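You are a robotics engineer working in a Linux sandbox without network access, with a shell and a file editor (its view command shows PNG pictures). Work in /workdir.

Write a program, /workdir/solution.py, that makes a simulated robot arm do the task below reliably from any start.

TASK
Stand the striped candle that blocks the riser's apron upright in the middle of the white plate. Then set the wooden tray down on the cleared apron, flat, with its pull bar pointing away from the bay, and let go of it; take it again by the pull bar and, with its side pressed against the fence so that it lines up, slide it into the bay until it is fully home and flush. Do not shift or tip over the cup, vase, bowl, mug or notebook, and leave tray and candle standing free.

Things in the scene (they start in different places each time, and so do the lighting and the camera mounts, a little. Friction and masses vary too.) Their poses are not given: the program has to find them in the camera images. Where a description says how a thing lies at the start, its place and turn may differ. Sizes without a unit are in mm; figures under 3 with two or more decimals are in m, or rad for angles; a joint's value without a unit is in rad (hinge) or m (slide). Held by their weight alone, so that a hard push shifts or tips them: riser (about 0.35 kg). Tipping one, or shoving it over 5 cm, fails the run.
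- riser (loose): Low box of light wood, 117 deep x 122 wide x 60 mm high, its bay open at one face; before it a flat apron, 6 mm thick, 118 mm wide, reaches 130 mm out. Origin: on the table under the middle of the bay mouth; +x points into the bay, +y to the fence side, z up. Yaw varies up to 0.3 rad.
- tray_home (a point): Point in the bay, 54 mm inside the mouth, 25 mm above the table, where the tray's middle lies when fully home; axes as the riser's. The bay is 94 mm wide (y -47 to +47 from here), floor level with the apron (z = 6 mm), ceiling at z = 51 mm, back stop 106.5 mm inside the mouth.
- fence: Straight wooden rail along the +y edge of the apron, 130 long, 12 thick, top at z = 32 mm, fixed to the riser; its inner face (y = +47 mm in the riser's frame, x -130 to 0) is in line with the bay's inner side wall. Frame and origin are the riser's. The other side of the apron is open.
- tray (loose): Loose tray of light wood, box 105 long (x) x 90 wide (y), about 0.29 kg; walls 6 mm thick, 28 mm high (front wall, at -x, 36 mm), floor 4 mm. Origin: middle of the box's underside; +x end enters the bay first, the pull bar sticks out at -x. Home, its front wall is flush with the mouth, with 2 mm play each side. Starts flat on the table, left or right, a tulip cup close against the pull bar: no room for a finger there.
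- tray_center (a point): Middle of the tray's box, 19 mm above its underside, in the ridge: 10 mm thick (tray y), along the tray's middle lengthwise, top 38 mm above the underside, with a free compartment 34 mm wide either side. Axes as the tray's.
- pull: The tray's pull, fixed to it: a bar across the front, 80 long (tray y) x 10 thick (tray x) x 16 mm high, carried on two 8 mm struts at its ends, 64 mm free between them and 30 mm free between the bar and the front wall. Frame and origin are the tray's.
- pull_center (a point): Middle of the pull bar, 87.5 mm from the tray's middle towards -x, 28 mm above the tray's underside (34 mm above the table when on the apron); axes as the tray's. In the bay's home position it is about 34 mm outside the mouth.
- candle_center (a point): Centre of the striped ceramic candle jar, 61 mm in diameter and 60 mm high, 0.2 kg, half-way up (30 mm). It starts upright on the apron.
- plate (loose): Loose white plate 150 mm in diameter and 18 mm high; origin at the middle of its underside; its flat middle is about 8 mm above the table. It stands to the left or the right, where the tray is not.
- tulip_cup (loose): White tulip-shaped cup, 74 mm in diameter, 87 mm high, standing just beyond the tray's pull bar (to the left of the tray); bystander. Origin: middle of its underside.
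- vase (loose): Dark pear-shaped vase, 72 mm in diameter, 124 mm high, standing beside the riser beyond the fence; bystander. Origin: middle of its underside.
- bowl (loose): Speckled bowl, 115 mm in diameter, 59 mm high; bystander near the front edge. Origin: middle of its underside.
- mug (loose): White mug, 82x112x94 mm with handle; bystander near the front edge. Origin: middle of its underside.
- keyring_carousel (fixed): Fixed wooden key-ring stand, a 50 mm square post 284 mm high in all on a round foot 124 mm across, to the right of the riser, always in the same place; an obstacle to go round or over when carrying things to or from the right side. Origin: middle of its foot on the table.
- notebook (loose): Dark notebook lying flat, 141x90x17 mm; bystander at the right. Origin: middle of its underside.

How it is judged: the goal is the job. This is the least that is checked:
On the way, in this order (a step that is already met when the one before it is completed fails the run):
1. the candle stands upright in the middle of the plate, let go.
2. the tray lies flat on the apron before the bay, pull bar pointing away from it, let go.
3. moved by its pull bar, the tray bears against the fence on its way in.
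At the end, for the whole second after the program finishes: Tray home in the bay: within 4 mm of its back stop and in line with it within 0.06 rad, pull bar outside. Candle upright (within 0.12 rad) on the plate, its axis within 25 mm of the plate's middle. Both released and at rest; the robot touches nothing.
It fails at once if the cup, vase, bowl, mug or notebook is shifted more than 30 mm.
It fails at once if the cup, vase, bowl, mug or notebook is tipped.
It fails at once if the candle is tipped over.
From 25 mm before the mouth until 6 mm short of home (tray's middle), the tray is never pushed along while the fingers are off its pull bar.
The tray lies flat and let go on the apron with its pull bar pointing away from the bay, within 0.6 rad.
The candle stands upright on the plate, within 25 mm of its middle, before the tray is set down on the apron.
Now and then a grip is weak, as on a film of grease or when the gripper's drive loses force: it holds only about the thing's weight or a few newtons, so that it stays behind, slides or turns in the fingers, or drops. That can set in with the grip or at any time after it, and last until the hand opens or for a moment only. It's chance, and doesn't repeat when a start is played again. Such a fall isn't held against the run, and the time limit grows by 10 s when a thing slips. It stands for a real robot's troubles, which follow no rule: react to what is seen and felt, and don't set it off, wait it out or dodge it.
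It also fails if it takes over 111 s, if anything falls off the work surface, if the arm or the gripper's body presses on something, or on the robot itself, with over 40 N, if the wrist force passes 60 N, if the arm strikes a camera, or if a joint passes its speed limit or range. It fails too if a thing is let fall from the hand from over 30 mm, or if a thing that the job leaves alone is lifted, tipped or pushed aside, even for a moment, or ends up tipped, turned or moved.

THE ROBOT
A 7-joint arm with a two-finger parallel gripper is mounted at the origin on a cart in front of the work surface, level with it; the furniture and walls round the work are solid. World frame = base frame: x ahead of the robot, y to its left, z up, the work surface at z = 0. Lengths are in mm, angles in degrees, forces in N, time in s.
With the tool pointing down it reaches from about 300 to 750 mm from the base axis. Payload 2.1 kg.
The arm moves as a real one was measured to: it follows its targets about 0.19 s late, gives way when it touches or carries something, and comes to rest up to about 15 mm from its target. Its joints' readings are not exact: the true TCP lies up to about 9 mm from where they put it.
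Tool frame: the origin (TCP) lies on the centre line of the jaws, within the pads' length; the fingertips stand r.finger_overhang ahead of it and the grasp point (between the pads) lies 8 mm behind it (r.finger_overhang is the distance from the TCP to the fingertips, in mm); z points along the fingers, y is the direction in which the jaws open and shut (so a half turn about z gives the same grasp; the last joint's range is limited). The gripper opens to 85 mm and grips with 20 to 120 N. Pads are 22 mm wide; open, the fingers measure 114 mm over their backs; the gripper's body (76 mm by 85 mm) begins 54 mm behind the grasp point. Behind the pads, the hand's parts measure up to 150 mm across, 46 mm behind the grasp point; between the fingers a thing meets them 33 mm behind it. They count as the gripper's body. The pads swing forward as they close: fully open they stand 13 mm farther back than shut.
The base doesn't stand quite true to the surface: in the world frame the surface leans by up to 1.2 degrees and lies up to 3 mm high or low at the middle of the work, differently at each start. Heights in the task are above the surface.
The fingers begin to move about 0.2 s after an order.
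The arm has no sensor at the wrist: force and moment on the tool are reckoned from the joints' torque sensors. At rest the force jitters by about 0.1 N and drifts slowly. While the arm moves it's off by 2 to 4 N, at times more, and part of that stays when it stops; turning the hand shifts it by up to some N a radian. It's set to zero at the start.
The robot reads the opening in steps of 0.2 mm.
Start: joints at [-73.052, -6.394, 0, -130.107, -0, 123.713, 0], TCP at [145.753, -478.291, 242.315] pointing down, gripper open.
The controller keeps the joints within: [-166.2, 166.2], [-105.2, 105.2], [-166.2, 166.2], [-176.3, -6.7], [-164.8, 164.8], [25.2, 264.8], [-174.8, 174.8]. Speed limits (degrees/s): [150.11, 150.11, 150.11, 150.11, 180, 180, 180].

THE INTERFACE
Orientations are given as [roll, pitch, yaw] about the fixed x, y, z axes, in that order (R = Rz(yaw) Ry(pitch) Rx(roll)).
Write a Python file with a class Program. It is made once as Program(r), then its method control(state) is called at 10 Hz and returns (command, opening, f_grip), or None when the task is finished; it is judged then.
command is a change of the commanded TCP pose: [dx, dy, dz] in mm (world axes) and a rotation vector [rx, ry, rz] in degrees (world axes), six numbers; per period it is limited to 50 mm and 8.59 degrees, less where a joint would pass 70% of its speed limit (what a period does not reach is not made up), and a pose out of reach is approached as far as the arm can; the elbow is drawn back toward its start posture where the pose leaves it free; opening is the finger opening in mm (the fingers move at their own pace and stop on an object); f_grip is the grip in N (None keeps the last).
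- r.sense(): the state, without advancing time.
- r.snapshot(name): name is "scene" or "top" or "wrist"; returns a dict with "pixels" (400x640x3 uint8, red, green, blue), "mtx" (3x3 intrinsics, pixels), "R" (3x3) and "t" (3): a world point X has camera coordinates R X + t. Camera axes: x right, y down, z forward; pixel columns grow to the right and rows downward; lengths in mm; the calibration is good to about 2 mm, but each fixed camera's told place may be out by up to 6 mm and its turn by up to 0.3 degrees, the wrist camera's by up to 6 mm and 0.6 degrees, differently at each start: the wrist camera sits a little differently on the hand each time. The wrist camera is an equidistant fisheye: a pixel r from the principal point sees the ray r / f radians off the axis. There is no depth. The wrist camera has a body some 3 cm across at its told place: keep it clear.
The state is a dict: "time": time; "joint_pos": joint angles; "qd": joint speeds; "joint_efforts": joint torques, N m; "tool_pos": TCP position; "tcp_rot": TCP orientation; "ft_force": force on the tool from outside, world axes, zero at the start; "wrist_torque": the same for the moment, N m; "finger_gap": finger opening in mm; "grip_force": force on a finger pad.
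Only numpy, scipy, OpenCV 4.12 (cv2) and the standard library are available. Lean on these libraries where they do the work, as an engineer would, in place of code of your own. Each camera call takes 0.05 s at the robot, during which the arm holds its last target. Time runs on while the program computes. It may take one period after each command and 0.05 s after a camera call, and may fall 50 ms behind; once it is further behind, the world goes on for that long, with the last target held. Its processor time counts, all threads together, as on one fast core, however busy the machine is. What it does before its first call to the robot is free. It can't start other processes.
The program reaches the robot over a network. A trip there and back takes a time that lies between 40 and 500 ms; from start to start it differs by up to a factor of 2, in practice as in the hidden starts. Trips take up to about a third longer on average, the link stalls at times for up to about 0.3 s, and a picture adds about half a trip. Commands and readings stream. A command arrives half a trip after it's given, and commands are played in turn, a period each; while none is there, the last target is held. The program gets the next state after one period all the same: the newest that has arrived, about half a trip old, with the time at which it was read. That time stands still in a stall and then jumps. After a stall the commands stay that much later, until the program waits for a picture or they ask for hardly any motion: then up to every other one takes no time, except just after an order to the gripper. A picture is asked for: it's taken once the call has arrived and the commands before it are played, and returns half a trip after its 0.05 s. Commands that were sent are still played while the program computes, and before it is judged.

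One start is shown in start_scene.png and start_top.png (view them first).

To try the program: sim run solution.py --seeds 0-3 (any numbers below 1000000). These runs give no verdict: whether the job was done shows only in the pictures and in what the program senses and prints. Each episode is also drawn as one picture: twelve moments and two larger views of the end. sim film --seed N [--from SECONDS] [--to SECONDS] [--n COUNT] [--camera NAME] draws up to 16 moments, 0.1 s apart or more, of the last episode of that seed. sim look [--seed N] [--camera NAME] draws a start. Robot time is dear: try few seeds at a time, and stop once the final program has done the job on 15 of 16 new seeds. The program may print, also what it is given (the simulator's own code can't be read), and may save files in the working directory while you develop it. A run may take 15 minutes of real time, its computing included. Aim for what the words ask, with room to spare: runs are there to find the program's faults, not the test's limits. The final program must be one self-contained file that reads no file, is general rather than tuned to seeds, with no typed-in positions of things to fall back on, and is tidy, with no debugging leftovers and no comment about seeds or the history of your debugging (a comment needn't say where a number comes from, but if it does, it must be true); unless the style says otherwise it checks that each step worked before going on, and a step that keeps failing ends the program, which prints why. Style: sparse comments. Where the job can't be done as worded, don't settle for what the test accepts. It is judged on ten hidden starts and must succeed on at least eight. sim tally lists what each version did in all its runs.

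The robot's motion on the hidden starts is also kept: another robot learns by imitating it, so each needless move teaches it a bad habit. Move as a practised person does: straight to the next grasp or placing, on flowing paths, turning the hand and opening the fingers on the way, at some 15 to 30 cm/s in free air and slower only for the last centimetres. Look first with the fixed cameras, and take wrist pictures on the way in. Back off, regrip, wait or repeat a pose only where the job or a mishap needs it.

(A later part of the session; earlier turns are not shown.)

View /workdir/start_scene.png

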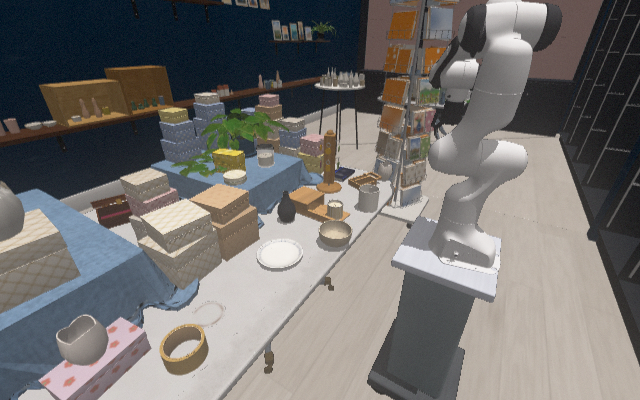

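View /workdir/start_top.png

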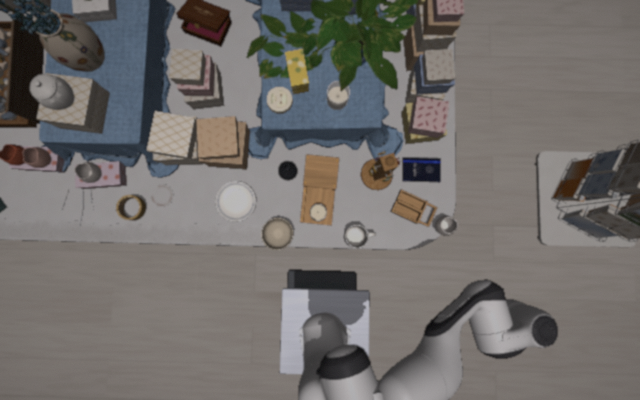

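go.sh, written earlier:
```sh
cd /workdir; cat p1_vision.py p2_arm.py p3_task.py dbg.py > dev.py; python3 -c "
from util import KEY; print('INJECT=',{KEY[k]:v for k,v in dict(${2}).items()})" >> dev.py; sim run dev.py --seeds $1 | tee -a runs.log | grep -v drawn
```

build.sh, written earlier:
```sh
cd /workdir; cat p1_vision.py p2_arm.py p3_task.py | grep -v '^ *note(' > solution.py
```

```bash
cd /workdir && cat p3_task.py && cat build.sh go.sh
```

```bash
cd /workdir && cat p2_arm.py
```

```bash
cd /workdir && cat p1_vision.py; cat show.py dbg.py
```

```text


OPEN, RIDGE_OPENING, BAR_OPENING = 85.0, 30.0, 25.0
CANDLE_GRIP_Z, RIDGE_GRIP, BAR_GRIP = 40.0, (-12.0, 0.0, 24.0), (BAR_X, 0.0, 31.0)  # TCP in the thing's frame
CANDLE_WEIGHT, TRAY_WEIGHT = 2.0, 2.85
HOVER_Z = 125.0  # the fingertips clear cup, mug and bowl
CARRY_Z = np.array([55.0, 80.0, 114.0])  # a load's underside clears fence; bowl and riser; cup and mug
SET_DOWN = (-70.0, -6.0, APRON_Z)
AT_FENCE, BEFORE_MOUTH = FENCE_Y - TRAY[0, 3], TRAY[0, 0] - 4  # the tray's middle in the riser's frame
PRESS, PRESS_TURN = 1.7, 0.008  # how far the tray is steered past the fence and the back stop
WRIST_RANGE = np.radians(165)
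CARRY_SPEED = 230.0
CANDLE_SEEN = 0.56
TRIES = 4


def reachable_yaw(yaw, p, near=None):
    """The yaw, wound to lie by `near`, or the closest to it that the last joint reaches with the hand at p."""
    middle = 1.08 * np.arctan2(p[1], p[0])  # the elbow's swing adds a little to the base's
    near = middle if near is None else near
    return np.clip(near + wrap(yaw - near), middle - WRIST_RANGE, middle + WRIST_RANGE)


def never():
    return False


class Program:
    def __init__(self, r):
        self.r = r
        self.opening, self.grip, self.held_gap = OPEN, 40.0, None
        self.surveyed_closely = self.lost = False
        self.steps = self.job()

    def control(self, state):
        self.state = state
        try:
            return next(self.steps), self.opening, self.grip
        except StopIteration:
            return None
        except Failure as why:
            print("Giving up:", why)
            return None

    def job(self):
        self.survey()
        yield from self.repeat(self.move_candle, "the candle does not stand on the plate")
        yield from self.repeat(self.move_tray, "the tray does not lie on the apron")
        yield from self.repeat(self.slide_tray, "the tray does not go home")
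        yield from self.rise(self.here[2] + 70)

    def repeat(self, step, why):
        for _ in range(TRIES):
            if (yield from step()):
                return
        raise Failure(why)

    # Seeing

    def survey(self):
        shot = self.r.snapshot("top")
        asked = self.r.sense()["time"]
        wrist = self.r.snapshot("wrist")
        state = self.r.sense()
        trip = np.clip((state["time"] - asked - 0.05) / 1.5, 0.04, 0.5)  # a picture takes a trip and a half
        self.arm = Arm(state, trip)
        self.here = np.r_[self.arm.actual[:3, 3], heading(self.arm.actual)]
        self.told_mount = np.linalg.inv(self.arm.actual) @ camera_pose(wrist)
        self.mount = calibrate_wrist(wrist, self.told_mount, state["finger_gap"], self.r.finger_overhang)

        top = View(shot, camera_pose(shot), False)
        self.riser, self.tray = find_riser(top), find_tray(top, WORK_AREA, 0.0)
        if self.tray is None:
            raise Failure("the tray is not to be seen")
        rim, score = find_ring(top, around(apply(self.riser, (-68, -4, 0)), 40), APRON_Z + CANDLE_H, (27, 33), 2.0)
        if score < 0.4:
            raise Failure("the candle is not to be seen")
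        self.candle = rim - (0, 0, CANDLE_H)
        x0, x1, y0, y1 = WORK_AREA
        left, right = (x0, x1, self.riser[1, 3] + 120, y1), (x0, x1, y0, self.riser[1, 3] - 120)
        ring, score = find_ring(top, right if self.tray[1, 3] > self.riser[1, 3] else left, PLATE_RING_Z,
                                (PLATE_RING - 4, PLATE_RING + 3), 3.0, plain=True)
        if score < 0.25:
            raise Failure("the plate is not to be seen")
        self.plate = ring - (0, 0, PLATE_RING_Z)
        self.survey_bystanders(top, right)

    def survey_bystanders(self, top, right):
        cup = apply(self.tray, (-140, 0, 0))
        top.hidden = [(pose(self.plate), block(60, 18)), (self.tray, TRAY), (self.riser, RISER),
                      (pose(cup), block(32, 87))]
        post = find_ring(top, right, 14.0, (59, 65), 3.0)[0]
        vase = find_blob(top, -top.rgb.max(2), around(apply(self.riser, (55, 115, 0)), 65), 50.0, 36)
        bowl, bowl_score = find_ring(top, FRONT_AREA, 59.0, (53, 60), 3.0)
        top.hidden.append((pose(bowl * (1, 1, 0)), block(52, 59)))
        mug, mug_score = find_ring(top, FRONT_AREA, 94.0, (36, 43), 3.0)
        self.carry_heights = CARRY_Z if min(bowl_score, mug_score) > 0.65 else CARRY_Z[-1:]
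        # Bowl and mug are padded, for the handle and because their shadows mislead the ring search.
        self.things = [(*post[:2], 45, 284), (*vase[:2], 38, 85), (*vase[:2], 20, 124), (*cup[:2], 40, 87),
                       (*bowl[:2], 70, 59), (*mug[:2], 58, 94)]
        self.things += [(*apply(self.riser, (x, y, 0))[:2], 30, 60) for x in (28, 89) for y in (-35, 0, 35)]

    def look(self):
        shot = self.r.snapshot("wrist")
        self.state = self.r.sense()
        self.arm.rest_at(self.arm.wanted, self.state["time"] + 0.1)
        self.hand = camera_pose(shot) @ np.linalg.inv(self.told_mount)
        boxes = hand_boxes(self.state["finger_gap"], self.r.finger_overhang)
        return View(shot, self.hand @ self.mount, True, [(self.hand, boxes)])

    def survey_closely(self, view):
        """Refine the riser, and take over its correction for all that the top camera saw."""
        seen, agreed = fit_outline(view, RISER_SHAPE, self.riser, (20, 20, 10, 0.01, 0.01, 0.05),
                                   [(pose(self.candle), block(CANDLE_R, CANDLE_H))], 30)
        note("riser", agreed, six(seen), seen[:3, 3] - self.riser[:3, 3])
        if agreed < 0.5:
            raise Failure("the wrist camera does not find the riser")
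        shift = seen[:3, 3] - self.riser[:3, 3]
        self.riser, self.tray = seen, pose(shift) @ self.tray
        self.plate, self.candle = self.plate + shift, self.candle + shift
        self.things = np.add(self.things, (*shift[:2], 0, 0))
        self.surveyed_closely = True

    def in_riser(self, T):
        return np.linalg.inv(self.riser) @ T

    def floor_under(self, p):
        x, y, _ = self.in_riser(pose(p))[:3, 3]
        if np.hypot(*(p - self.plate)[:2]) < 55:
            return self.plate[2] + PLATE_FLOOR
        return self.riser[2, 3] + APRON_Z * rectangle(x, y, -135, 0, 62)

    # Moving

    def step(self, row=None, ahead=None):
        self.here = self.here if row is None else np.array(row)
        ahead = self.here if ahead is None else ahead
        self.arm.observe(self.state)
        yield self.arm.command(tool_pose(self.here[:3], self.here[3]), tool_pose(ahead[:3], ahead[3]))

    def wait(self, periods, until=never):
        for _ in range(periods):
            if until():
                return True
            yield from self.step()
        return until()

    def follow(self, rows, until=never):
        """Go along the rows; False if `until` cut that short, after braking along the same way."""
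        for i, (row, ahead) in enumerate(zip(rows, [*rows[1:], None])):
            if until():
                if np.linalg.norm(row[:3] - self.here[:3]) > 6:
                    yield from self.follow(resampled(rows, np.arange(len(rows)), i - 1 + np.array([0.8, 1.4, 1.8, 2])))
                return False
            yield from self.step(row, ahead)
        return True

    def rise(self, z):
        yield from self.follow(timed(rounded([self.here, np.r_[self.here[:2], z, self.here[3]]], 2), 200))

    def travel(self, end, height, opening=None):
        """Go up to `height` and over to `end`; the fingers change their opening once they are clear."""
        rows = timed(rounded(transit(self.here, np.array(end), [height], self.things), 20))
        for row, ahead in zip(rows, [*rows[1:], None]):
            if opening is not None and row[2] > height - 15:
                self.opening = opening
            yield from self.step(row, ahead)

    def push_up(self):
        return self.state["ft_force"][2]

    def dropped(self):
        """Whether the fingers have closed on nothing; until then, keeps track of where the load is."""
        if self.state["finger_gap"] < self.held_gap - 3:
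            self.lost = True
        elif self.state["finger_gap"] > self.held_gap - 1:
            self.last_held = self.arm.actual
        return self.lost

    def gripping(self):
        return self.state["grip_force"] > 10

    def close_on(self, width, grip):
        """Close on a thing of that width, once more if the grip is weak; on failure, open again."""
        opening = self.opening
        for _ in range(2):
            self.arm.expect_contact((1, 1, 1))
            self.opening, self.grip = 0.0, grip
            yield from self.wait(14, lambda: self.state["finger_gap"] < width + (2 if self.gripping() else -5))
            self.arm.trim_bounds = None
            note("closed", self.state["finger_gap"], self.state["grip_force"], self.arm.error[:3])
            between = abs(self.state["finger_gap"] - width) < 4
            if between and self.gripping():
                self.held_gap = min(self.state["finger_gap"], width - 1)
                self.last_held = self.taken_at = self.arm.actual
                return True
            yield from self.release(opening)
            if not between:
                break
            yield from self.wait(10, lambda: self.state["finger_gap"] > width + 5)
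        return False

    def take(self, end, straight, width, grip):
        """Go down to `end` and close on a thing of that width; on failure, open and go back up."""
        start, free = self.here, self.push_up()

        def blocked():
            return self.push_up() > free + 9

        rows = timed(rounded(descent(start, np.array(end), straight), 2), 160, (15, 50))
        if (yield from self.follow(rows, blocked)):
            yield from self.wait(8, lambda: np.hypot(*self.arm.error[:2]) < 3.5)
        note("take", self.arm.error[:3], self.push_up() - free)
        if not blocked() and (yield from self.close_on(width, grip)):
            return True
        yield from self.rise(start[2])
        return False

    def set_down(self, rows, z):
        """Follow the rows, which end below the height z where the load should land, until it has landed."""
        felt = deque(maxlen=8)

        def landed():
            felt.append(self.push_up())
            above = self.arm.actual[2, 3] - z
            near = above < 30 and np.hypot(*(self.arm.actual[:2, 3] - rows[-1, :2])) < 15
            if near and not self.arm.trim_bounds:
                self.arm.expect_contact((2, 2, 0))
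            return self.dropped() or near and felt[-1] > np.median(felt) + (3 if above < 10 else 6)

        if (yield from self.follow(rows, landed)):
            yield from self.wait(6, landed)
        note("landed", self.lost, self.arm.actual[:3, 3] - np.r_[rows[-1, :2], z], np.array(felt))
        self.arm.load, self.arm.trim_bounds = 0.0, None
        if self.lost:
            return False
        self.here[2] = self.arm.actual[2, 3] - 1
        self.arm.rest_at(tool_pose(self.here[:3], self.here[3]), self.state["time"] + 0.6)
        self.arm.sliding = np.zeros(7)
        return True

    def release(self, opening):
        self.opening, self.arm.load = opening, 0.0
        yield from self.wait(3)
        self.arm.trim_bounds = None

    def search(self, name, opening, locate):
        """Open, and look for a lost thing where it was last held, then where it was taken."""
        yield from self.release(opening)
        for place in self.last_held, self.taken_at:
            note("lost at", place[:3, 3])
            yield from self.travel((*place[:2, 3], 160, reachable_yaw(heading(place), place[:3, 3])), 150)
            if locate(self.look(), place):
                self.lost = False
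                return
        raise Failure(f"the {name} is lost, or is no longer the right way up")

    def miss(self, place):
        self.lost, self.last_held, self.taken_at = True, place, place
        return False

    # The candle

    def locate_candle(self, view, place):
        self.candle, score = find_candle(view, np.r_[place[:2, 3], self.riser[2, 3] + 3], 130)
        self.candle[2] = self.floor_under(self.candle)
        note("refound", self.candle, score)
        return score > CANDLE_SEEN

    def see_plate(self, view):
        plate, score = find_plate(view, self.plate)
        note("plate", score, plate - self.plate)
        if score > 0.6:
            self.plate = plate

    def move_candle(self):
        if self.lost:
            yield from self.search("candle", OPEN, self.locate_candle)
        yaw = heading(self.riser)
        yield from self.travel((*self.candle[:2], 135, yaw), HOVER_Z, OPEN)
        view = self.look()
        if not self.surveyed_closely:
            self.survey_closely(view)
        candle, score = find_candle(view, self.candle, 18)
        note("candle", score, candle - self.candle)
        if score < CANDLE_SEEN:
            return self.miss(pose(self.candle))
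        self.candle = candle
        if not (yield from self.take((*candle + (0, 0, CANDLE_GRIP_Z), yaw), 35, 2 * CANDLE_R, 50)):
            return False

        self.arm.load = CANDLE_WEIGHT
        heights = self.carry_heights + self.riser[2, 3] + CANDLE_GRIP_Z
        corners = transit(self.here, np.r_[self.plate[:2], heights[0], yaw], heights, self.things, CANDLE_PARTS)
        note("carry", corners[20], (corners[0] + corners[-1]) / 2)
        if not (yield from self.follow(timed(rounded(corners, 18), CARRY_SPEED), self.dropped)):
            return False
        view = self.look()
        view.hidden.append((self.hand @ tool_pose((0, 0, CANDLE_GRIP_Z), 0), block(CANDLE_R, CANDLE_H)))
        self.see_plate(view)
        z = self.plate[2] + PLATE_FLOOR + CANDLE_GRIP_Z
        rows = timed(rounded(descent(self.here, np.r_[self.plate[:2], z - 16, yaw], 32), 2), 180, (27, 35))
        if not (yield from self.set_down(rows, z)):
            return False
        yield from self.release(OPEN)

        view = self.look()
        self.candle, score = find_candle(view, self.plate + (0, 0, PLATE_FLOOR), 25)
        view.hidden.append((pose(self.candle), block(CANDLE_R, CANDLE_H)))
        self.see_plate(view)
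        note("stands", score, self.candle - self.plate, self.state["finger_gap"])
        self.lost = score < CANDLE_SEEN
        return not self.lost and np.hypot(*(self.candle - self.plate)[:2]) < 14

    # The tray

    def locate_tray(self, view, place):
        p = place[:3, 3]
        guesses = [pose((*p[:2], self.floor_under(p)), heading(place)) @ pose((-RIDGE_GRIP[0], 0, 0)),
                   find_tray(view, around(p, 190), self.riser[2, 3])]
        fits = [fit_outline(view, TRAY_SHAPE, guess, (20, 20, 10, 0.1, 0.1, 0.2), [(self.riser, RISER)], 24)
                for guess in guesses if guess is not None]
        self.tray, agreed = max(fits, key=lambda fit: fit[1])
        note("refound", [(six(f), a) for f, a in fits])
        return agreed > 0.55 and self.tray[2, 2] > 0.9

    def see_apron(self):
        """Refine riser and tray from the bar's side; True if the tray shows where it is believed to be."""
        view = self.look()
        lying = self.in_riser(self.tray)
        riser, agreed = fit_outline(view, RISER_SHAPE, self.riser, (8, 8, 0.2, 0.004, 0.004, 0.04),
                                    [(self.tray, TRAY)], 12)
        if agreed > 0.5:
            self.riser = riser
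        guess = self.riser @ pose((*lying[:2, 3], APRON_Z), heading(lying))
        self.tray, shown = fit_outline(view, TRAY_SHAPE, guess, (6, 6, 0.3, 0.002, 0.002, 0.03), [(self.riser, RISER)])
        note("apron", agreed, shown, six(self.riser), "tray", six(self.in_riser(self.tray))[[0, 1, 2, 5]], "hand", six(self.in_riser(self.hand))[[0, 1, 2, 5]])
        return agreed > 0.5 and shown > 0.6

    def move_tray(self):
        if self.lost:
            yield from self.search("tray", RIDGE_OPENING, self.locate_tray)
        grip = apply(self.tray, RIDGE_GRIP)
        yaw = reachable_yaw(heading(self.tray), grip)
        yield from self.travel((*grip[:2], HOVER_Z, yaw), HOVER_Z, RIDGE_OPENING)
        tilt = max(0.01, np.arccos(min(1, self.tray[2, 2])) / 2)
        seen, agreed = fit_outline(self.look(), TRAY_SHAPE, self.tray, (20, 20, 12, tilt, tilt, 0.1),
                                   [(self.riser, RISER)], 24)
        note("tray", agreed, six(seen), six(seen) - six(self.tray))
        if agreed < 0.5:
            return self.miss(pose(grip, yaw))
        self.tray, grip = seen, apply(seen, RIDGE_GRIP)
        yaw = reachable_yaw(heading(seen), grip, yaw)
        if not (yield from self.take((*grip, yaw), 45, 10, 70)):
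            return False

        self.arm.load = TRAY_WEIGHT
        goal = self.riser @ pose(SET_DOWN)
        end = np.r_[apply(goal, RIDGE_GRIP), heading(goal)]
        height = CARRY_Z[-1] + self.riser[2, 3] + RIDGE_GRIP[2]
        corners = transit(self.here, end - (0, 0, 12, 0), [height], self.things, TRAY_PARTS)
        note("carry", corners[20], (corners[0] + corners[-1]) / 2)
        if not (yield from self.set_down(timed(rounded(corners, 18), CARRY_SPEED, (22, 35)), end[2])):
            return False
        self.tray = goal
        yield from self.release(BAR_OPENING)

        yield from self.over_bar()
        if self.see_apron():
            lying = self.in_riser(self.tray)
            if -90 < lying[0, 3] < -55 and -22 < lying[1, 3] < 1 and abs(heading(lying)) < 0.15:
                return True
        self.lost = True
        return False

    def bar_row(self, x, y, turn):
        """Where the hand holds the bar of a tray that lies at (x, y, turn) in the riser's frame."""
        tray = self.riser @ pose((x, y, APRON_Z), turn)
        return np.r_[apply(tray, BAR_GRIP), heading(tray) - np.pi / 2]

    def over_bar(self):
        lying = self.in_riser(self.tray)
        end = self.bar_row(*lying[:2, 3], heading(lying)) + (0, 0, 50, 0)
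        yield from self.travel(end, end[2])

    def slide_tray(self):
        lying = self.in_riser(self.tray)
        x, y = lying[:2, 3]
        if not (yield from self.take(self.bar_row(x, y, heading(lying)), 25, 10, 30)):
            self.see_apron()
            return False
        self.arm.expect_contact((4, 3, 1))
        if x < BEFORE_MOUTH + 6:
            y = yield from self.line_up(x)
        home = y is not None and (yield from self.push_home(y))
        yield from self.release(BAR_OPENING - 3)
        if not home:
            yield from self.over_bar()
            self.opening = BAR_OPENING
            self.see_apron()
        return home

    def line_up(self, x):
        """Press the tray's side to the fence short of the mouth; the y to steer for, or None if it stayed behind."""
        y = AT_FENCE + PRESS
        corners = [self.bar_row(at, y, PRESS_TURN) for at in (min(x + 4, BEFORE_MOUTH), BEFORE_MOUTH)]
        yield from self.follow(timed(rounded([self.here, *corners], 2), 35))
        self.tray = self.riser @ pose((BEFORE_MOUTH, AT_FENCE, APRON_Z))
        shown = self.see_apron()
        lying = self.in_riser(self.tray)
        ends = apply(lying, [(TRAY[0, 0], 0, 0), (TRAY[0, 1], 0, 0)])[:, 1]
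        if shown and self.gripping() and ends.min() > AT_FENCE - 3.2:
            return y + (np.linalg.inv(self.tray) @ self.hand)[1, 3]
        return None

    def push_home(self, y):
        """Slide to the back stop. The loose riser yields to a hard push, so the camera tells when it is there."""
        end, before = self.bar_row(HOME_X + PRESS, y, PRESS_TURN), -np.inf
        for _ in range(3):
            free = self.state["ft_force"]
            rows = timed(rounded([self.here, end], 2), 80, (7, 22))
            yield from self.follow(rows, lambda: np.linalg.norm(self.state["ft_force"] - free) > 15)
            yield from self.wait(8, lambda: self.arm.error[:3] @ self.riser[:3, 0] < 1.2)
            self.tray = self.riser @ pose((HOME_X, AT_FENCE, APRON_Z))
            self.see_apron()
            x = self.in_riser(self.hand)[0, 3] - BAR_X
            self.tray = self.riser @ pose((x, AT_FENCE, APRON_Z))
            short, stopped = HOME_X - x, x < before + 0.7
            if short < 2 or stopped:
                return short < 3.5
            if short > 15:
                return False
            self.arm.expect_contact((4, 1, 1))
            end, before = self.here + np.r_[self.riser[:3, 0] * (short + PRESS), 0], x
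        return False
cd /workdir; cat p1_vision.py p2_arm.py p3_task.py | grep -v '^ *note(' > solution.py
cd /workdir; cat p1_vision.py p2_arm.py p3_task.py dbg.py > dev.py; python3 -c "
from util import KEY; print('INJECT=',{KEY[k]:v for k,v in dict(${2}).items()})" >> dev.py; sim run dev.py --seeds $1 | tee -a runs.log | grep -v drawn
```

```text


PERIOD = 0.1
DH = [(0, 333, 0), (0, 0, -1), (0, 316, 1), (82.5, 0, 1), (-82.5, 384, -1), (0, 0, 1), (88, 0, 1)]
TOOL_LENGTH = 269.4
# The arm's servo as fitted to logged moves, in SI units: (per joint, at the tool) for springs, dampers and inertia.
SPRING = (39.5, 51.8, 28.5, 23.8, 84.3, 66.7, 7.3), np.repeat([287, 5.1], 3)
DAMPER = (7.8, 9.9, 6.2, 7.8, 11.9, 7.4, 1.1), np.repeat([28, 0.9], 3)
INERTIA = (0.59, 1.35, 0.21, 0.3, 0.1, 0.28, 0.04), np.repeat([2.6, 0], 3)
FRICTION = np.array([0.77, 1.17, 0.65, 0.64, 1.73, 1.88, 0.17])
TORQUE_BIAS = np.array([-0.18, 0.48, -0.18, -0.04, 0.04, 0.31, 0.01])
HAND_WEIGHT, ELBOW_PULL = 1.7, 0.08
TO_SI = np.repeat([1e-3, 1.0], 3)


def kinematics(q):
    """Tool pose, and the Jacobian in SI units."""
    T, axes, origins = np.eye(4), [], []
    for (a, d, sin), angle in zip(DH, q):
        cos = 1 - abs(sin)
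        T = T @ np.array([[1, 0, 0, a], [0, cos, -sin, 0], [0, sin, cos, 0], [0, 0, 0, 1]]) @ pose((0, 0, d), angle)
        axes.append(T[:3, 2])
        origins.append(T[:3, 3])
    T = T @ pose((0, 0, TOOL_LENGTH))
    return T, np.vstack([np.cross(axes, T[:3, 3] - origins).T / 1000, np.transpose(axes)])


class Arm:
    """Turns wanted poses into commands: friction, drag and load fed forward, the rest trimmed out."""

    def __init__(self, state, delay):
        self.q = np.radians(state["joint_pos"])
        self.wanted = self.sent = self.actual = kinematics(self.q)[0]
        self.delay = delay / PERIOD + 1
        self.sliding = np.zeros(7)
        self.trim, self.error, self.trim_bounds = np.zeros(6), np.zeros(6), None
        self.load = 0.0
        self.rest_at(self.wanted, state["time"])

    def rest_at(self, wanted, time):
        """Start afresh from standstill; readings up to `time` are not trimmed on."""
        self.wanted, self.time = wanted, time
        self.history = deque([(wanted, self.trim)] * 12, maxlen=12)

    def observe(self, state):
        self.actual = kinematics(np.radians(state["joint_pos"]))[0]
        fresh, self.time = state["time"] > self.time, max(state["time"], self.time)
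        n = min(int(self.delay), 10)
        (newer, trim), (older, _) = self.history[-1 - n], self.history[-2 - n]
        step = offset(newer, older)
        error = offset(newer, self.actual) - (self.delay - n) * step
        self.error = error.copy()
        # The link's delay is uncertain, so errors along the motion are not trusted at speed.
        speed = np.linalg.norm(step[:3]) / PERIOD
        error[:3] -= unit(step[:3]) * (unit(step[:3]) @ error[:3]) * min(1, speed / 40)
        if abs(step[5]) > 0.01:
            error[5] = 0
        error -= np.clip(error, -np.repeat([0.3, 0.002], 3), np.repeat([0.3, 0.002], 3))
        if fresh:
            limit = np.repeat([10, 0.04], 3)
            self.trim = self.trim + 0.22 / (1 + (speed / 50) ** 2) * (error + trim - self.trim)
            self.trim = np.clip(self.trim, *(self.trim_bounds or (-limit, limit)))

    def expect_contact(self, play):
        """Keep the trim within `play` (x, y, z) of its present value, so that it can't press ever harder."""
        play = np.r_[play, 0.005, 0.005, 0.005]
        self.trim_bounds = (self.trim - play, self.trim + play)

    def command(self, wanted, ahead):
        """The command for this period; `ahead` is the pose wanted a period later."""
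        last, coming = offset(wanted, self.wanted) * TO_SI, offset(ahead, wanted) * TO_SI
        self.wanted = wanted
        self.history.append((wanted, self.trim))
        goal, before = nudged(wanted, self.trim), self.q
        for i in range(3):
            T, J = kinematics(self.q)
            inverse = np.linalg.pinv(J)
            self.q = self.q + inverse @ (offset(goal, T) * TO_SI)
            if i == 0:
                self.q -= ELBOW_PULL * self.q[2] * (np.eye(7) - inverse @ J)[2]
        change = inverse @ (coming - last)
        self.sliding = np.clip(self.sliding + np.clip((self.q - before + change / 2) / 1e-3, -1, 1), -1, 1)
        spring, damper, inertia = (np.diag(joint) + J.T * tool @ J for joint, tool in (SPRING, DAMPER, INERTIA))
        torque = (0.85 * FRICTION * self.sliding + damper @ inverse @ (last + coming) / (2 * PERIOD)
                  + inertia @ change / PERIOD ** 2 + J[2] * (HAND_WEIGHT + self.load) - TORQUE_BIAS)
        move = offset(nudged(goal, J @ np.linalg.solve(spring, torque) / TO_SI), self.sent)
        move[:3] /= max(1, np.linalg.norm(move[:3]) / 45)
        move[3:] /= max(1, np.linalg.norm(move[3:]) / 0.148)
        self.sent = nudged(self.sent, move)
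        return np.r_[move[:3], np.degrees(move[3:])]


SPEED, TURN_SPEED, ACCELERATION = 280.0, 1.25, 550.0


def smoothstep(u):
    u = np.clip(u, 0, 1)
    return u * u * (3 - 2 * u)


def travelled(path):
    """Length along a path of (x, y, z, yaw) rows; a turn counts as the way that takes as long."""
    step = np.diff(path, axis=0)
    length = np.maximum(np.linalg.norm(step[:, :3], axis=1), np.abs(step[:, 3]) * SPEED / TURN_SPEED)
    return np.r_[0, np.cumsum(length + 1e-6)]


def resampled(path, old, new):
    return np.stack([np.interp(new, old, column) for column in path.T], 1)


def rounded(corners, radius):
    """The path through the corners in steps of about 1 mm, its bends rounded off."""
    corners = np.asarray(corners, float)
    s = travelled(corners)
    path = resampled(corners, s, np.linspace(0, s[-1], int(s[-1]) + 3))
    n = int(4 * radius) + 1
    padded = np.pad(path, ((n, n), (0, 0)), "reflect", reflect_type="odd")
    return ndimage.gaussian_filter1d(padded, radius, axis=0)[n:-n]


def timed(path, speed=SPEED, slow=(0.0, SPEED)):
    """One row per period along the path, from rest to rest; `slow` is (length, speed) of its last part."""
    s = travelled(path)
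    bend = np.linalg.norm(np.gradient(np.gradient(path[:, :3], s, axis=0), s, axis=0), axis=1)
    limit = np.minimum(np.where(s[-1] - s < slow[0], slow[1], speed) ** 2.0, 1.3 * ACCELERATION / (bend + 1e-6))
    limit[[0, -1]] = 0
    gain = 2 * ACCELERATION * s
    speeding_up = np.minimum.accumulate(limit - gain) + gain
    braking = np.minimum.accumulate((limit + gain)[::-1])[::-1] - gain
    v = np.sqrt(np.maximum(np.minimum(speeding_up, braking), 0))
    t = np.r_[0, np.cumsum(2 * np.diff(s) / (v[1:] + v[:-1] + 1e-9))]
    rows = resampled(path, t, np.linspace(0, t[-1], int(np.ceil(t[-1] / PERIOD)) + 1))
    return ndimage.convolve1d(np.vstack([rows, rows[-1]]), [0.25, 0.5, 0.25], axis=0, mode="nearest")


def descent(start, end, straight):
    """Corners of a way down that is in line with its end for the last `straight` mm."""
    u = np.linspace(0, 1, 30)[:, None]
    path = start + (end - start) * smoothstep(u / max(0.3, 1 - straight / max(start[2] - end[2], 1)))
    path[:, 2] = start[2] + (end[2] - start[2]) * u[:, 0]
    return path


# What must stay clear of things: (x, y) in the tool frame, radius, and height of the underside above the TCP.
HAND_PARTS = [(0, 0, 45, 40), (0, 45, 30, 35), (0, -45, 30, 35), (0, 0, 30, -11), (-79, 11, 18, 113)]
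CANDLE_PARTS = [(0, 0, 31, -40), (0, 36, 13, -8), (0, -36, 13, -8)]
TRAY_PARTS = [(x, y, 18, z) for x, z in ((-68, -4), (-28, -24), (12, -24), (52, -24)) for y in (-30, 30)]
NEAREST, FARTHEST = 310.0, 490.0  # a detour stays between these values of x


def clearance(path, parts, things):
    """Room across and room above, by row of the path, part and upright cylinder (x, y, radius, top)."""
    x, y, radius, height = np.transpose(parts)
    cos, sin = np.cos(path[:, 3:]), np.sin(path[:, 3:])
    px, py = path[:, :1] + cos * x + sin * y, path[:, 1:2] + sin * x - cos * y
    ox, oy, r, top = np.transpose(things)
    across = np.hypot(px[..., None] - ox, py[..., None] - oy) - radius[:, None] - r
    return across, (path[:, 2:3] + height)[..., None] - top


def transit(start, end, heights, things, load=()):
    """Corners of the lowest, straightest way up, across and down that is clear of the things.

    A load is taken round them rather than over them where it can be, in case it slips.
    """
    u = np.linspace(0, 1, 40)[:, None]
    inner, outer = min(NEAREST, start[0], end[0]), max(FARTHEST, start[0], end[0])
    best = (np.inf, None)
    for height, bow in itertools.product(heights, range(-120, 81, 10)):
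        path = start + (end - start) * u
        path[:, :2] += unit(start[:2] + end[:2]) * bow * 4 * u * (1 - u)
        path[:, 2] = max(start[2], height) + (max(end[2], height) - max(start[2], height)) * smoothstep(u[:, 0])
        if path[:, 0].min() < inner - 1 or path[:, 0].max() > outer + 1:
            continue
        across, above = clearance(path, [*load, *HAND_PARTS], things)
        room = np.maximum(across, 1.25 * above).min(1)
        needed = np.clip(np.minimum(room[0], room[-1]) - 2, 14, 22)
        cost = height + 0.3 * abs(bow) + 30 * np.maximum(needed - room.min(0), 0).sum()
        if load:
            cost += 60 * np.mean(across[:, :len(load)].min((1, 2)) < 0)
        if cost < best[0]:
            best = (cost, path)
    return np.vstack([start, best[1], end])
```

```text
"""Candle onto the plate, tray onto the apron, tray along the fence into the bay.

Lengths are in mm and angles in radians; poses are 4x4 matrices.
"""
import itertools
from collections import deque

import cv2
import numpy as np
from scipy import ndimage
from scipy.spatial.transform import Rotation

# Solids as boxes (x0, x1, y0, y1, z0, z1) in their own frames.
RISER = np.array([(0, 117, -59.3, 59.3, 0, 60), (-130, 0, -59, 59, 0, 6), (-130, 0, 47, 59, 0, 32)], float)
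TRAY = np.array([(-52.5, 52.5, -45, 45, 0, 28), (-52.5, -46.5, -45, 45, 0, 36), (-46.5, 52.5, -5, 5, 0, 38),
                 (-92.5, -82.5, -40, 40, 20, 36), (-84, -52, 32, 40, 22, 34), (-84, -52, -40, -32, 22, 34)], float)
APRON_Z, FENCE_Y, HOME_X, BAR_X = 6.0, 47.0, 54.0, -87.5
CANDLE_R, CANDLE_H = 30.5, 60.0
PLATE_RING, PLATE_RING_Z, PLATE_FLOOR = 64.0, 11.0, 8.0  # the blue line round the plate, and its floor
WORK_AREA, FRONT_AREA = (290.0, 760.0, -640.0, 640.0), (290.0, 450.0, -400.0, 400.0)


class Failure(Exception):
    pass


def block(radius, height):
    return np.array([(-radius, radius, -radius, radius, 0, height)], float)


def pose(p=(0, 0, 0), yaw=0.0):
    T = np.eye(4)
    T[:2, :2] = [[np.cos(yaw), -np.sin(yaw)], [np.sin(yaw), np.cos(yaw)]]
    T[:3, 3] = p
    return T


def tool_pose(p, yaw):
    return pose(p, yaw) @ np.diag([1.0, -1, -1, 1])


def apply(T, P):
    return np.asarray(P, float) @ T[:3, :3].T + T[:3, 3]


def heading(T):
    return np.arctan2(T[1, 0], T[0, 0])


def wrap(a):
    return (a + np.pi) % (2 * np.pi) - np.pi


def unit(v):
    return v / (np.linalg.norm(v, axis=-1, keepdims=True) + 1e-9)


def nudged(T, d):
    """T shifted by d[:3] and turned about its own origin by d[3:], in world axes."""
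    out = T.copy()
    out[:3, :3] = Rotation.from_rotvec(d[3:]).as_matrix() @ T[:3, :3]
    out[:3, 3] += d[:3]
    return out


def offset(A, B):
    """The d for which nudged(B, d) is A."""
    return np.r_[A[:3, 3] - B[:3, 3], Rotation.from_matrix(A[:3, :3] @ B[:3, :3].T).as_rotvec()]


def sample(image, uv):
    grid = uv.reshape(-1, uv.shape[-2], 2).astype(np.float32)
    out = cv2.remap(image, grid, None, cv2.INTER_LINEAR, borderMode=cv2.BORDER_REPLICATE)
    return out.reshape(uv.shape[:-1] + image.shape[2:])


def camera_pose(shot):
    T = np.eye(4)
    T[:3, :3], T[:3, 3] = shot["R"].T, -shot["R"].T @ shot["t"]
    return T


class View:
    """A picture, its camera, and maps of how much like wood each pixel is."""

    def __init__(self, shot, camera, fisheye, hidden=()):
        self.camera, self.fisheye, self.hidden = camera, fisheye, list(hidden)
        self.eye, self.mtx = camera[:3, 3], shot["mtx"]
        self.rgb = shot["pixels"].astype(np.float32)
        few = self.rgb[::5, ::5].reshape(-1, 3)
        level = few.mean(1)
        pale = few[(np.ptp(few, axis=1) < 0.22 * level) & (level > np.percentile(level, 60))]
        white = np.median(pale[:, 0] / pale[:, 2]) if len(pale) > 50 else 1.0
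        red, blue = self.rgb[..., 0], self.rgb[..., 2] * np.float32(white)
        self.warmth = np.maximum(red - blue, 0)
        self.wood = np.clip((self.warmth / (red + blue + 15) - 0.06) / 0.13, 0, 1)

    def project(self, P):
        Q = (P - self.eye) @ self.camera[:3, :3]
        if self.fisheye:
            r = np.hypot(Q[..., 0], Q[..., 1]) + 1e-9
            scale = np.arctan2(r, Q[..., 2]) / r
        else:
            scale = 1 / Q[..., 2]
        return Q[..., :2] * scale[..., None] * np.diag(self.mtx)[:2] + self.mtx[:2, 2]

    def in_frame(self, P):
        return np.all((self.project(P) > 4) & (self.project(P) < (635, 395)), axis=-1)

    def meets(self, P, solids):
        """Whether the line of sight through each point meets one of the (pose, boxes) solids."""
        hit = np.zeros(len(P), bool)
        for T, boxes in solids:
            start = apply(np.linalg.inv(T), self.eye)
            step = 1 / ((P - self.eye) @ T[:3, :3] + 1e-9)[:, None]
            a, b = (boxes[:, 0::2] - start) * step, (boxes[:, 1::2] - start) * step
            hit |= (np.maximum(np.minimum(a, b).max(2), 0) < np.maximum(a, b).min(2)).any(1)
        return hit

    def plan(self, image, area, z, cell):
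        """The image resampled on the level plane z, and the points of that grid."""
        x, y = np.meshgrid(np.arange(*area[:2], cell), np.arange(*area[2:], cell), indexing="ij")
        P = np.stack([x, y, np.full_like(x, z)], -1)
        return sample(image, self.project(P)), P


def box_edges(boxes, spacing):
    """Points along the edges of the boxes, with the normals of the two faces that meet there."""
    rows = []
    for box, along, (i, j) in itertools.product(boxes.reshape(-1, 3, 2), range(3), np.ndindex(2, 2)):
        a, b = (along + 1) % 3, (along + 2) % 3
        low, high = box[along]
        steps = np.linspace(low + 2, high - 2, max(2, int((high - low) / spacing)))
        row = np.zeros((len(steps), 3, 3))
        row[:, 0, along], row[:, 0, a], row[:, 0, b] = steps, box[a, i], box[b, j]
        row[:, 1, a], row[:, 2, b] = 2 * i - 1, 2 * j - 1
        rows.append(row)
    return np.concatenate(rows)


class Shape:
    def __init__(self, boxes, rounding, spacing):
        self.boxes, self.rounding, self.edges = boxes, rounding, box_edges(boxes, spacing)

    def outline(self, view, T, others):
        """Points of the outline that stand against free background, and their outward normals."""
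        P = apply(T, self.edges[:, 0])
        n1, n2 = self.edges[:, 1] @ T[:3, :3].T, self.edges[:, 2] @ T[:3, :3].T
        ray = P - view.eye
        out = unit(np.cross(np.cross(n1, n2), ray))
        out *= np.sign(np.sum(out * (n1 + n2), 1))[:, None]
        keep = (np.sum(ray * n1, 1) * np.sum(ray * n2, 1) < 0) & view.in_frame(P)
        P, out, corner = P[keep], out[keep], (n1 + n2)[keep]
        free = ~view.meets(P + 0.3 * out, [(T, self.boxes)])
        free &= ~view.meets(P + 3 * out, [(T, self.boxes), *others, *view.hidden])
        return (P + self.rounding * (out - corner))[free], out[free]


RISER_SHAPE, TRAY_SHAPE = Shape(RISER, 1.0, 4.0), Shape(TRAY, 2.0, 2.5)


def edge_offsets(view, P, out, reach, coarse, fine):
    """Pixels from each outline point to the nearest fall of `coarse`, placed exactly on `fine`."""
    uv = view.project(P)
    along = view.project(P + np.cross(out, unit(P - view.eye))) - uv
    normal = unit(along[:, ::-1] * (1, -1))
    normal *= np.sign(np.sum(normal * (view.project(P + out) - uv), 1))[:, None]
    steps = np.arange(-reach - 1.5, reach + 1.6, 0.5)
    profile = sample(coarse, uv[:, None] + steps[:, None] * normal[:, None])
    fall = (profile[:, :-6] - profile[:, 6:]) * (1 - 0.3 * np.abs(steps[3:-3]) / reach)
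    found = steps[3:-3][fall.argmax(1)]
    window = found[:, None] + np.arange(-2, 2.1, 0.5)
    slope = np.maximum(-np.diff(sample(fine, uv[:, None] + window[..., None] * normal[:, None])), 0) ** 2 + 1e-9
    found = np.sum(slope * (window[:, 1:] - 0.25), 1) / slope.sum(1)
    return found, normal, fall.max(1) > 0.3


def fit_outline(view, shape, guess, spread, others=(), search=0.0, maps=None):
    """Pose that lays the shape's outline on the picture, and the share of the outline that agrees.

    `spread` is the guess's uncertainty (3 shifts, 3 turns); `search` the range of a first level search.
    """
    coarse, fine = maps or (view.wood, view.warmth)
    T, agreed = guess, 0.0
    if search:
        P, out = (a[::2] for a in shape.outline(view, T, others))
        if len(P) < 8:
            return T, 0.0
        grid = np.arange(-search, search + 1, 3.0)
        shifts = np.array(list(itertools.product(grid, grid, [0])))[:, None]
        score = sample(coarse, view.project(P - 3 * out + shifts)) - sample(coarse, view.project(P + 3 * out + shifts))
        T = nudged(T, np.r_[shifts[score.sum(1).argmax(), 0], 0, 0, 0])
    weight = 1 / np.asarray(spread, float) ** 2
    for reach in (9, 5, 3, 2) if view.fisheye else (3, 2, 2):
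        P, out = shape.outline(view, T, others)
        if len(P) < 12:
            return T, 0.0
        found, normal, seen = edge_offsets(view, P, out, reach, coarse, fine)
        uv = view.project(P)
        shift = np.stack([np.sum((view.project(P + e) - uv) * normal, 1) for e in np.eye(3)], 1)
        J = np.hstack([shift, np.cross(P - T[:3, 3], shift)])
        d = np.zeros(6)
        for _ in range(5):
            w = 0.5 * seen / (1 + ((found - J @ d) / (0.3 * reach)) ** 2)
            d = np.linalg.solve(J.T * w @ J + np.diag(weight), J.T * w @ found + weight * offset(guess, T))
        T = nudged(T, d)
        agreed = np.mean(seen & (np.abs(found - J @ d) < 1.2))
    return T, agreed


def find_ring(view, area, z, radii, cell, plain=False):
    """Centre within `area` of a level ring of edges (`plain`: with nothing inside), and how complete it is."""
    n = int(radii[1] / cell) + 2
    wide = np.add(area, np.array([-1, 1, -1, 1]) * n * cell)
    image, P = view.plan(view.rgb, wide, z, cell)
    image = np.log(cv2.GaussianBlur(image, (0, 0), 0.7) + 20)
    gx, gy = cv2.Sobel(image, -1, 0, 1), cv2.Sobel(image, -1, 1, 0)
    flat = P.reshape(-1, 3)
    seen = (view.in_frame(flat) & ~view.meets(flat, view.hidden)).reshape(P.shape[:2])
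    energy = (gx * gx + gy * gy).sum(2)
    gain = seen / (energy + 0.01)
    x, y = np.mgrid[-n:n + 1, -n:n + 1] * cell
    r, angle = np.hypot(x, y), 2 * np.arctan2(y, x)
    ring = np.clip(np.minimum(r - radii[0], radii[1] - r) / cell + 0.5, 0, 1)
    ring /= ring.sum()
    score = (cv2.filter2D((gx * gx - gy * gy).sum(2) * gain, -1, ring * np.cos(angle))
             + cv2.filter2D((2 * gx * gy).sum(2) * gain, -1, ring * np.sin(angle)))
    if plain:
        inside = 1.0 * (r < 0.85 * radii[0])
        score -= 0.5 * cv2.filter2D(energy * gain, -1, inside / inside.sum())
    score = score[n:-n, n:-n]
    best = np.unravel_index(score.argmax(), score.shape)
    return P[n:-n, n:-n][best], float(score[best])


def circle(radius, z):
    angle = np.linspace(0, 2 * np.pi, 48, endpoint=False)
    return np.c_[radius * np.cos(angle), radius * np.sin(angle), np.full(48, z)]


def best_place(score, near, grids):
    """The place that scores best on ever finer grids of (step, steps aside, steps up and down)."""
    best = np.array([near])
    for step, n, m in grids:
        shifts = np.mgrid[-n:n + 1, -n:n + 1, -m:m + 1].reshape(3, -1).T * step * np.array([1, 1, 2])
        places = (best[:, None] + shifts).reshape(-1, 3)
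        scores = score(places[:, None])
        best = places[np.argsort(-scores)[:max(3, len(places) // 200)]]
    return best[0], float(scores.max())


def find_plate(view, near):
    """The plate's origin from its blue line in a close view, and how clearly that line shows."""
    blue = np.log(view.rgb[..., 2] + 10) - 1.5 * np.log(view.rgb[..., 0] + 10)
    line = np.clip((cv2.GaussianBlur(blue, (0, 0), 0.7) - cv2.GaussianBlur(blue, (0, 0), 2.5)) / 0.06, -1, 1)
    ring = circle(PLATE_RING, PLATE_RING_Z)
    ring = ring[view.in_frame(near + ring) & ~view.meets(near + ring, view.hidden)]
    if len(ring) < 12:
        return near, 0.0
    return best_place(lambda p: sample(line, view.project(ring + p)).mean(1), near, [(2.0, 13, 3), (0.7, 2, 1)])


def find_candle(view, near, reach):
    """The middle of an upright candle's underside, and how clearly its top shows.

    In shade the wax is yellower than the rim; in full light the rim is a bright line; the wick is always dark.
    """
    rgb = cv2.GaussianBlur(view.rgb, (0, 0), 0.7)
    hand = cv2.dilate(cv2.morphologyEx(np.uint8(rgb.max(2) < 40), cv2.MORPH_OPEN, np.ones((9, 9))), np.ones((5, 5))) > 0
    yellow = np.log((rgb[..., 0] + rgb[..., 1] + 20) / (2 * rgb[..., 2] + 20))
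    level = np.log(rgb[..., 2] + 10)
    bright = cv2.morphologyEx(level, cv2.MORPH_TOPHAT, np.ones((7, 7))) - 0.05
    dark = cv2.morphologyEx(level, cv2.MORPH_BLACKHAT, np.ones((7, 7)))
    yellow[hand], bright[hand], dark[hand] = 1, 0, 0
    dark = cv2.dilate(dark, np.ones((9, 9)))
    wax, rim = circle(CANDLE_R - 7, CANDLE_H - 5), circle(CANDLE_R - 1.3, CANDLE_H)

    def score(p):
        on_rim = view.project(rim + p)
        inside = sample(yellow, view.project(wax + p))
        step = inside - sample(yellow, on_rim)
        stripes = np.minimum(np.abs(np.diff(inside)), 0.08).mean(1) / 0.08
        edge = np.maximum(np.tanh(step / 0.06) * (step < 0.25), np.tanh(sample(bright, on_rim) / 0.12))
        wick = sample(dark, view.project(p + (0, 0, CANDLE_H - 5)))[:, 0]
        return 0.75 * edge.mean(1) + 0.25 * np.clip(wick / 0.5, 0, 1) - 0.8 * np.maximum(stripes - 0.2, 0)

    return best_place(score, near, [(2.5, int(reach / 2.5), 0), (0.7, 2, 0)])


def around(p, reach):
    return p[0] - reach, p[0] + reach, p[1] - reach, p[1] + reach


def rectangle(x, y, x0, x1, half_width):
    return 1.0 * ((x > x0) & (x < x1) & (np.abs(y) < half_width))


def riser_pattern(x, y):
    return 2 * rectangle(x, y, -130, 120, 60) - rectangle(x, y, -146, 136, 76) - rectangle(x, y, -125, -10, 45)


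def tray_pattern(x, y):
    body = np.maximum(rectangle(x, y, -52.5, 52.5, 45), rectangle(x, y, -92.5, 0, 40))
    return 2 * body - rectangle(x, y, -104, 66, 58) - 4 * rectangle(x, y, -80, -55, 30)


def find_pattern(view, area, z, pattern, size, yaws, cell=6.0):
    """Level pose at which a pattern of wood (+) and not wood (-) fits best, and how well."""
    wood, P = view.plan(view.wood, area, z + 25, cell)
    n = int(size / cell)
    x, y = np.mgrid[-n:n + 1, -n:n + 1] * cell
    wood = np.pad(wood, n)
    best = (-np.inf, None)
    for yaw in yaws:
        k = pattern(np.cos(yaw) * x + np.sin(yaw) * y, np.cos(yaw) * y - np.sin(yaw) * x)
        k = np.where(k > 0, k / k[k > 0].sum(), k / -k[k < 0].sum()).astype(np.float32)
        _, score, _, (j, i) = cv2.minMaxLoc(cv2.matchTemplate(wood, k, cv2.TM_CCORR))
        if score > best[0]:
            best = (score, pose((*P[i, j, :2], z), yaw))
    return best[1], best[0]


def find_riser(top):
    guess, score = find_pattern(top, WORK_AREA, 0.0, riser_pattern, 165, np.arange(-0.4, 0.41, 0.08))
    if score < 0.4:
        raise Failure("the riser is not to be seen")
    return fit_outline(top, RISER_SHAPE, guess, (20, 20, 0.1, 1e-3, 1e-3, 0.1))[0]


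def find_tray(view, area, z):
    guess, score = find_pattern(view, area, z, tray_pattern, 120, np.radians(np.arange(0, 360, 10)))
    if score < 0.4:
        return None
    return fit_outline(view, TRAY_SHAPE, guess, (20, 20, 0.1, 1e-3, 1e-3, 0.2))[0]


def find_blob(view, image, area, z, radius):
    """Centre within `area` of the disc on which the image is greatest."""
    plan, P = view.plan(image, area, z, 3.0)
    blurred = cv2.GaussianBlur(plan, (0, 0), radius / 6.0)
    return P[np.unravel_index(blurred.argmax(), blurred.shape)]


def fingertip(gap, overhang):
    """How far the fingertips stand ahead of the TCP; the pads swing on 57 mm links."""
    return overhang - 57 + np.sqrt(57 ** 2 - (gap / 2 - 5) ** 2)


def mirrored(boxes):
    boxes = np.array(boxes, float)
    return np.vstack([boxes, boxes[:, [0, 1, 3, 2, 4, 5]] * (1, 1, -1, -1, 1, 1)])


def hand_boxes(gap, overhang):
    """Generous boxes round fingers, links and body, in the tool frame."""
    h, tip = gap / 2, fingertip(gap, overhang)
    return mirrored([(-13, 13, h - 2, h + 17, tip - 40, tip + 2), (-20, 20, h - 6, h + 34, -60, tip - 30),
                     (-22, 22, 0, 78, -110, -46), (-40, 40, 0, 45, -130, -58)])


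def calibrate_wrist(shot, mount, gap, overhang):
    """The camera's true pose on the hand, from where it sees the two pads."""
    h, tip = gap / 2, fingertip(gap, overhang)
    pads = Shape(mirrored([(-11, 11, h, h + 7.5, tip - 30, tip)]), 0.0, 1.0)
    _, y, z = pads.edges[:, 0].T
    pads.edges = pads.edges[np.where(np.abs(y) < h + 0.1, z > tip - 22, z > tip - 6)]
    view = View(shot, mount, True)
    grey = view.rgb.mean(2)
    dark = 1 - grey / np.median(grey[200:260, 260:400])
    T = np.eye(4)
    for _ in range(2):
        T, agreed = fit_outline(view, pads, T, (6, 6, 6, 1e-4, 1e-4, 0.005), maps=(dark, dark))
    if agreed < 0.6:
        raise Failure("the wrist camera does not see the fingers")
    return np.linalg.inv(T) @ mount
from tv import *
import sys
def key(s):
    import re
    return dict(re.findall(r'seed (\d+): (?:(?!\nseed ).)*?key (\d+)',open('/workdir/runs.log').read(),re.S))[str(s)]
def run(s): return pickle.load(open('/workdir/data/r%s.pkl'%key(s),'rb'))
if __name__=='__main__':
  log,shots=run(sys.argv[1])
  if len(sys.argv)>2:
    np.set_printoptions(precision=1)
    for l in log:
        st=l['st']
        if float(sys.argv[2])<=st['time']<=float(sys.argv[3]): print(' '.join(('%.2f %s act %s err %s trim %s F %s g %.0f %.0f %s'%(st['time'],l['here'][:3],st['tool_pos'],l['err'][[0,1,2,5]]*[1,1,1,57],l['trim'][:3],st['ft_force'],st['finger_gap'],st['grip_force'],'C'*l['contact'])).split()))
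  else:
    ims=[s[1]['pixels'] for s in shots[2:]]
    while len(ims)%3: ims.append(ims[0]*0)
    save('o0.png',np.vstack([np.hstack(ims[i:i+3]) for i in range(0,len(ims),3)]))


import pickle, time
np.set_printoptions(precision=2,suppress=True,linewidth=200)
def six(T): return np.r_[T[:3,3],Rotation.from_matrix(T[:3,:3]).as_euler('xyz',degrees=True)]
def note(*a): print('%.1f'%PROG.state['time'],*[round(float(x),2) if isinstance(x,(float,np.floating)) else x for x in a])
Base=Program
class Spy:
    def __init__(s,r): s.r=r; s.finger_overhang=r.finger_overhang; s.shots=[]; s.sense=r.sense
    def snapshot(s,n):
        c=s.r.snapshot(n); s.shots.append((n,c,s.r.sense(),len(PROG.log),{k:np.copy(getattr(PROG,k)) for k in('riser','tray','candle','plate','mount','told_mount') if hasattr(PROG,k)})); return c
class Program(Base):
    def __init__(s,r):
        global PROG; PROG=s; s.log=[]
        super().__init__(Spy(r))
    def control(s,st):
        try: c=super().control(st)
        except Exception:
            import traceback; print(traceback.format_exc()); c=None
        if c is None:
            if not getattr(s,'fin',0):
                s.fin=1; return np.zeros(6),s.opening,s.grip
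            s.r.snapshot('wrist')
            k='%d'%(abs(s.r.shots[0][1]['t'][0])*1000); print('key',k,'delay %.2f'%s.arm.delay,'mount',offset(s.mount,s.told_mount)[:3])
            pickle.dump((s.log,s.r.shots),open('/workdir/data/r%s.pkl'%k,'wb')); return None
        inj=INJECT.get('%d'%(abs(s.r.shots[0][1]['t'][0])*1000))
        if inj:
            s.n=getattr(s,'n',0)+(s.arm.load==inj[0] or (inj[0]=='bar' and s.grip==30 and st['grip_force']>10) or getattr(s,'n',0)>0)
            if inj[1]<=s.n<inj[1]+(6 if inj[0]=='bar' else 2): c=(c[0],s.held_gap+(3 if inj[0]=='bar' else 9),c[2]); note('INJECT',s.here)
        a=s.arm; s.log.append(dict(st=st,cmd=c,here=s.here.copy(),sent=a.sent,trim=a.trim,err=a.error,load=a.load,q=a.q,sl=a.sliding,contact=a.trim_bounds is not None))
        return c
```

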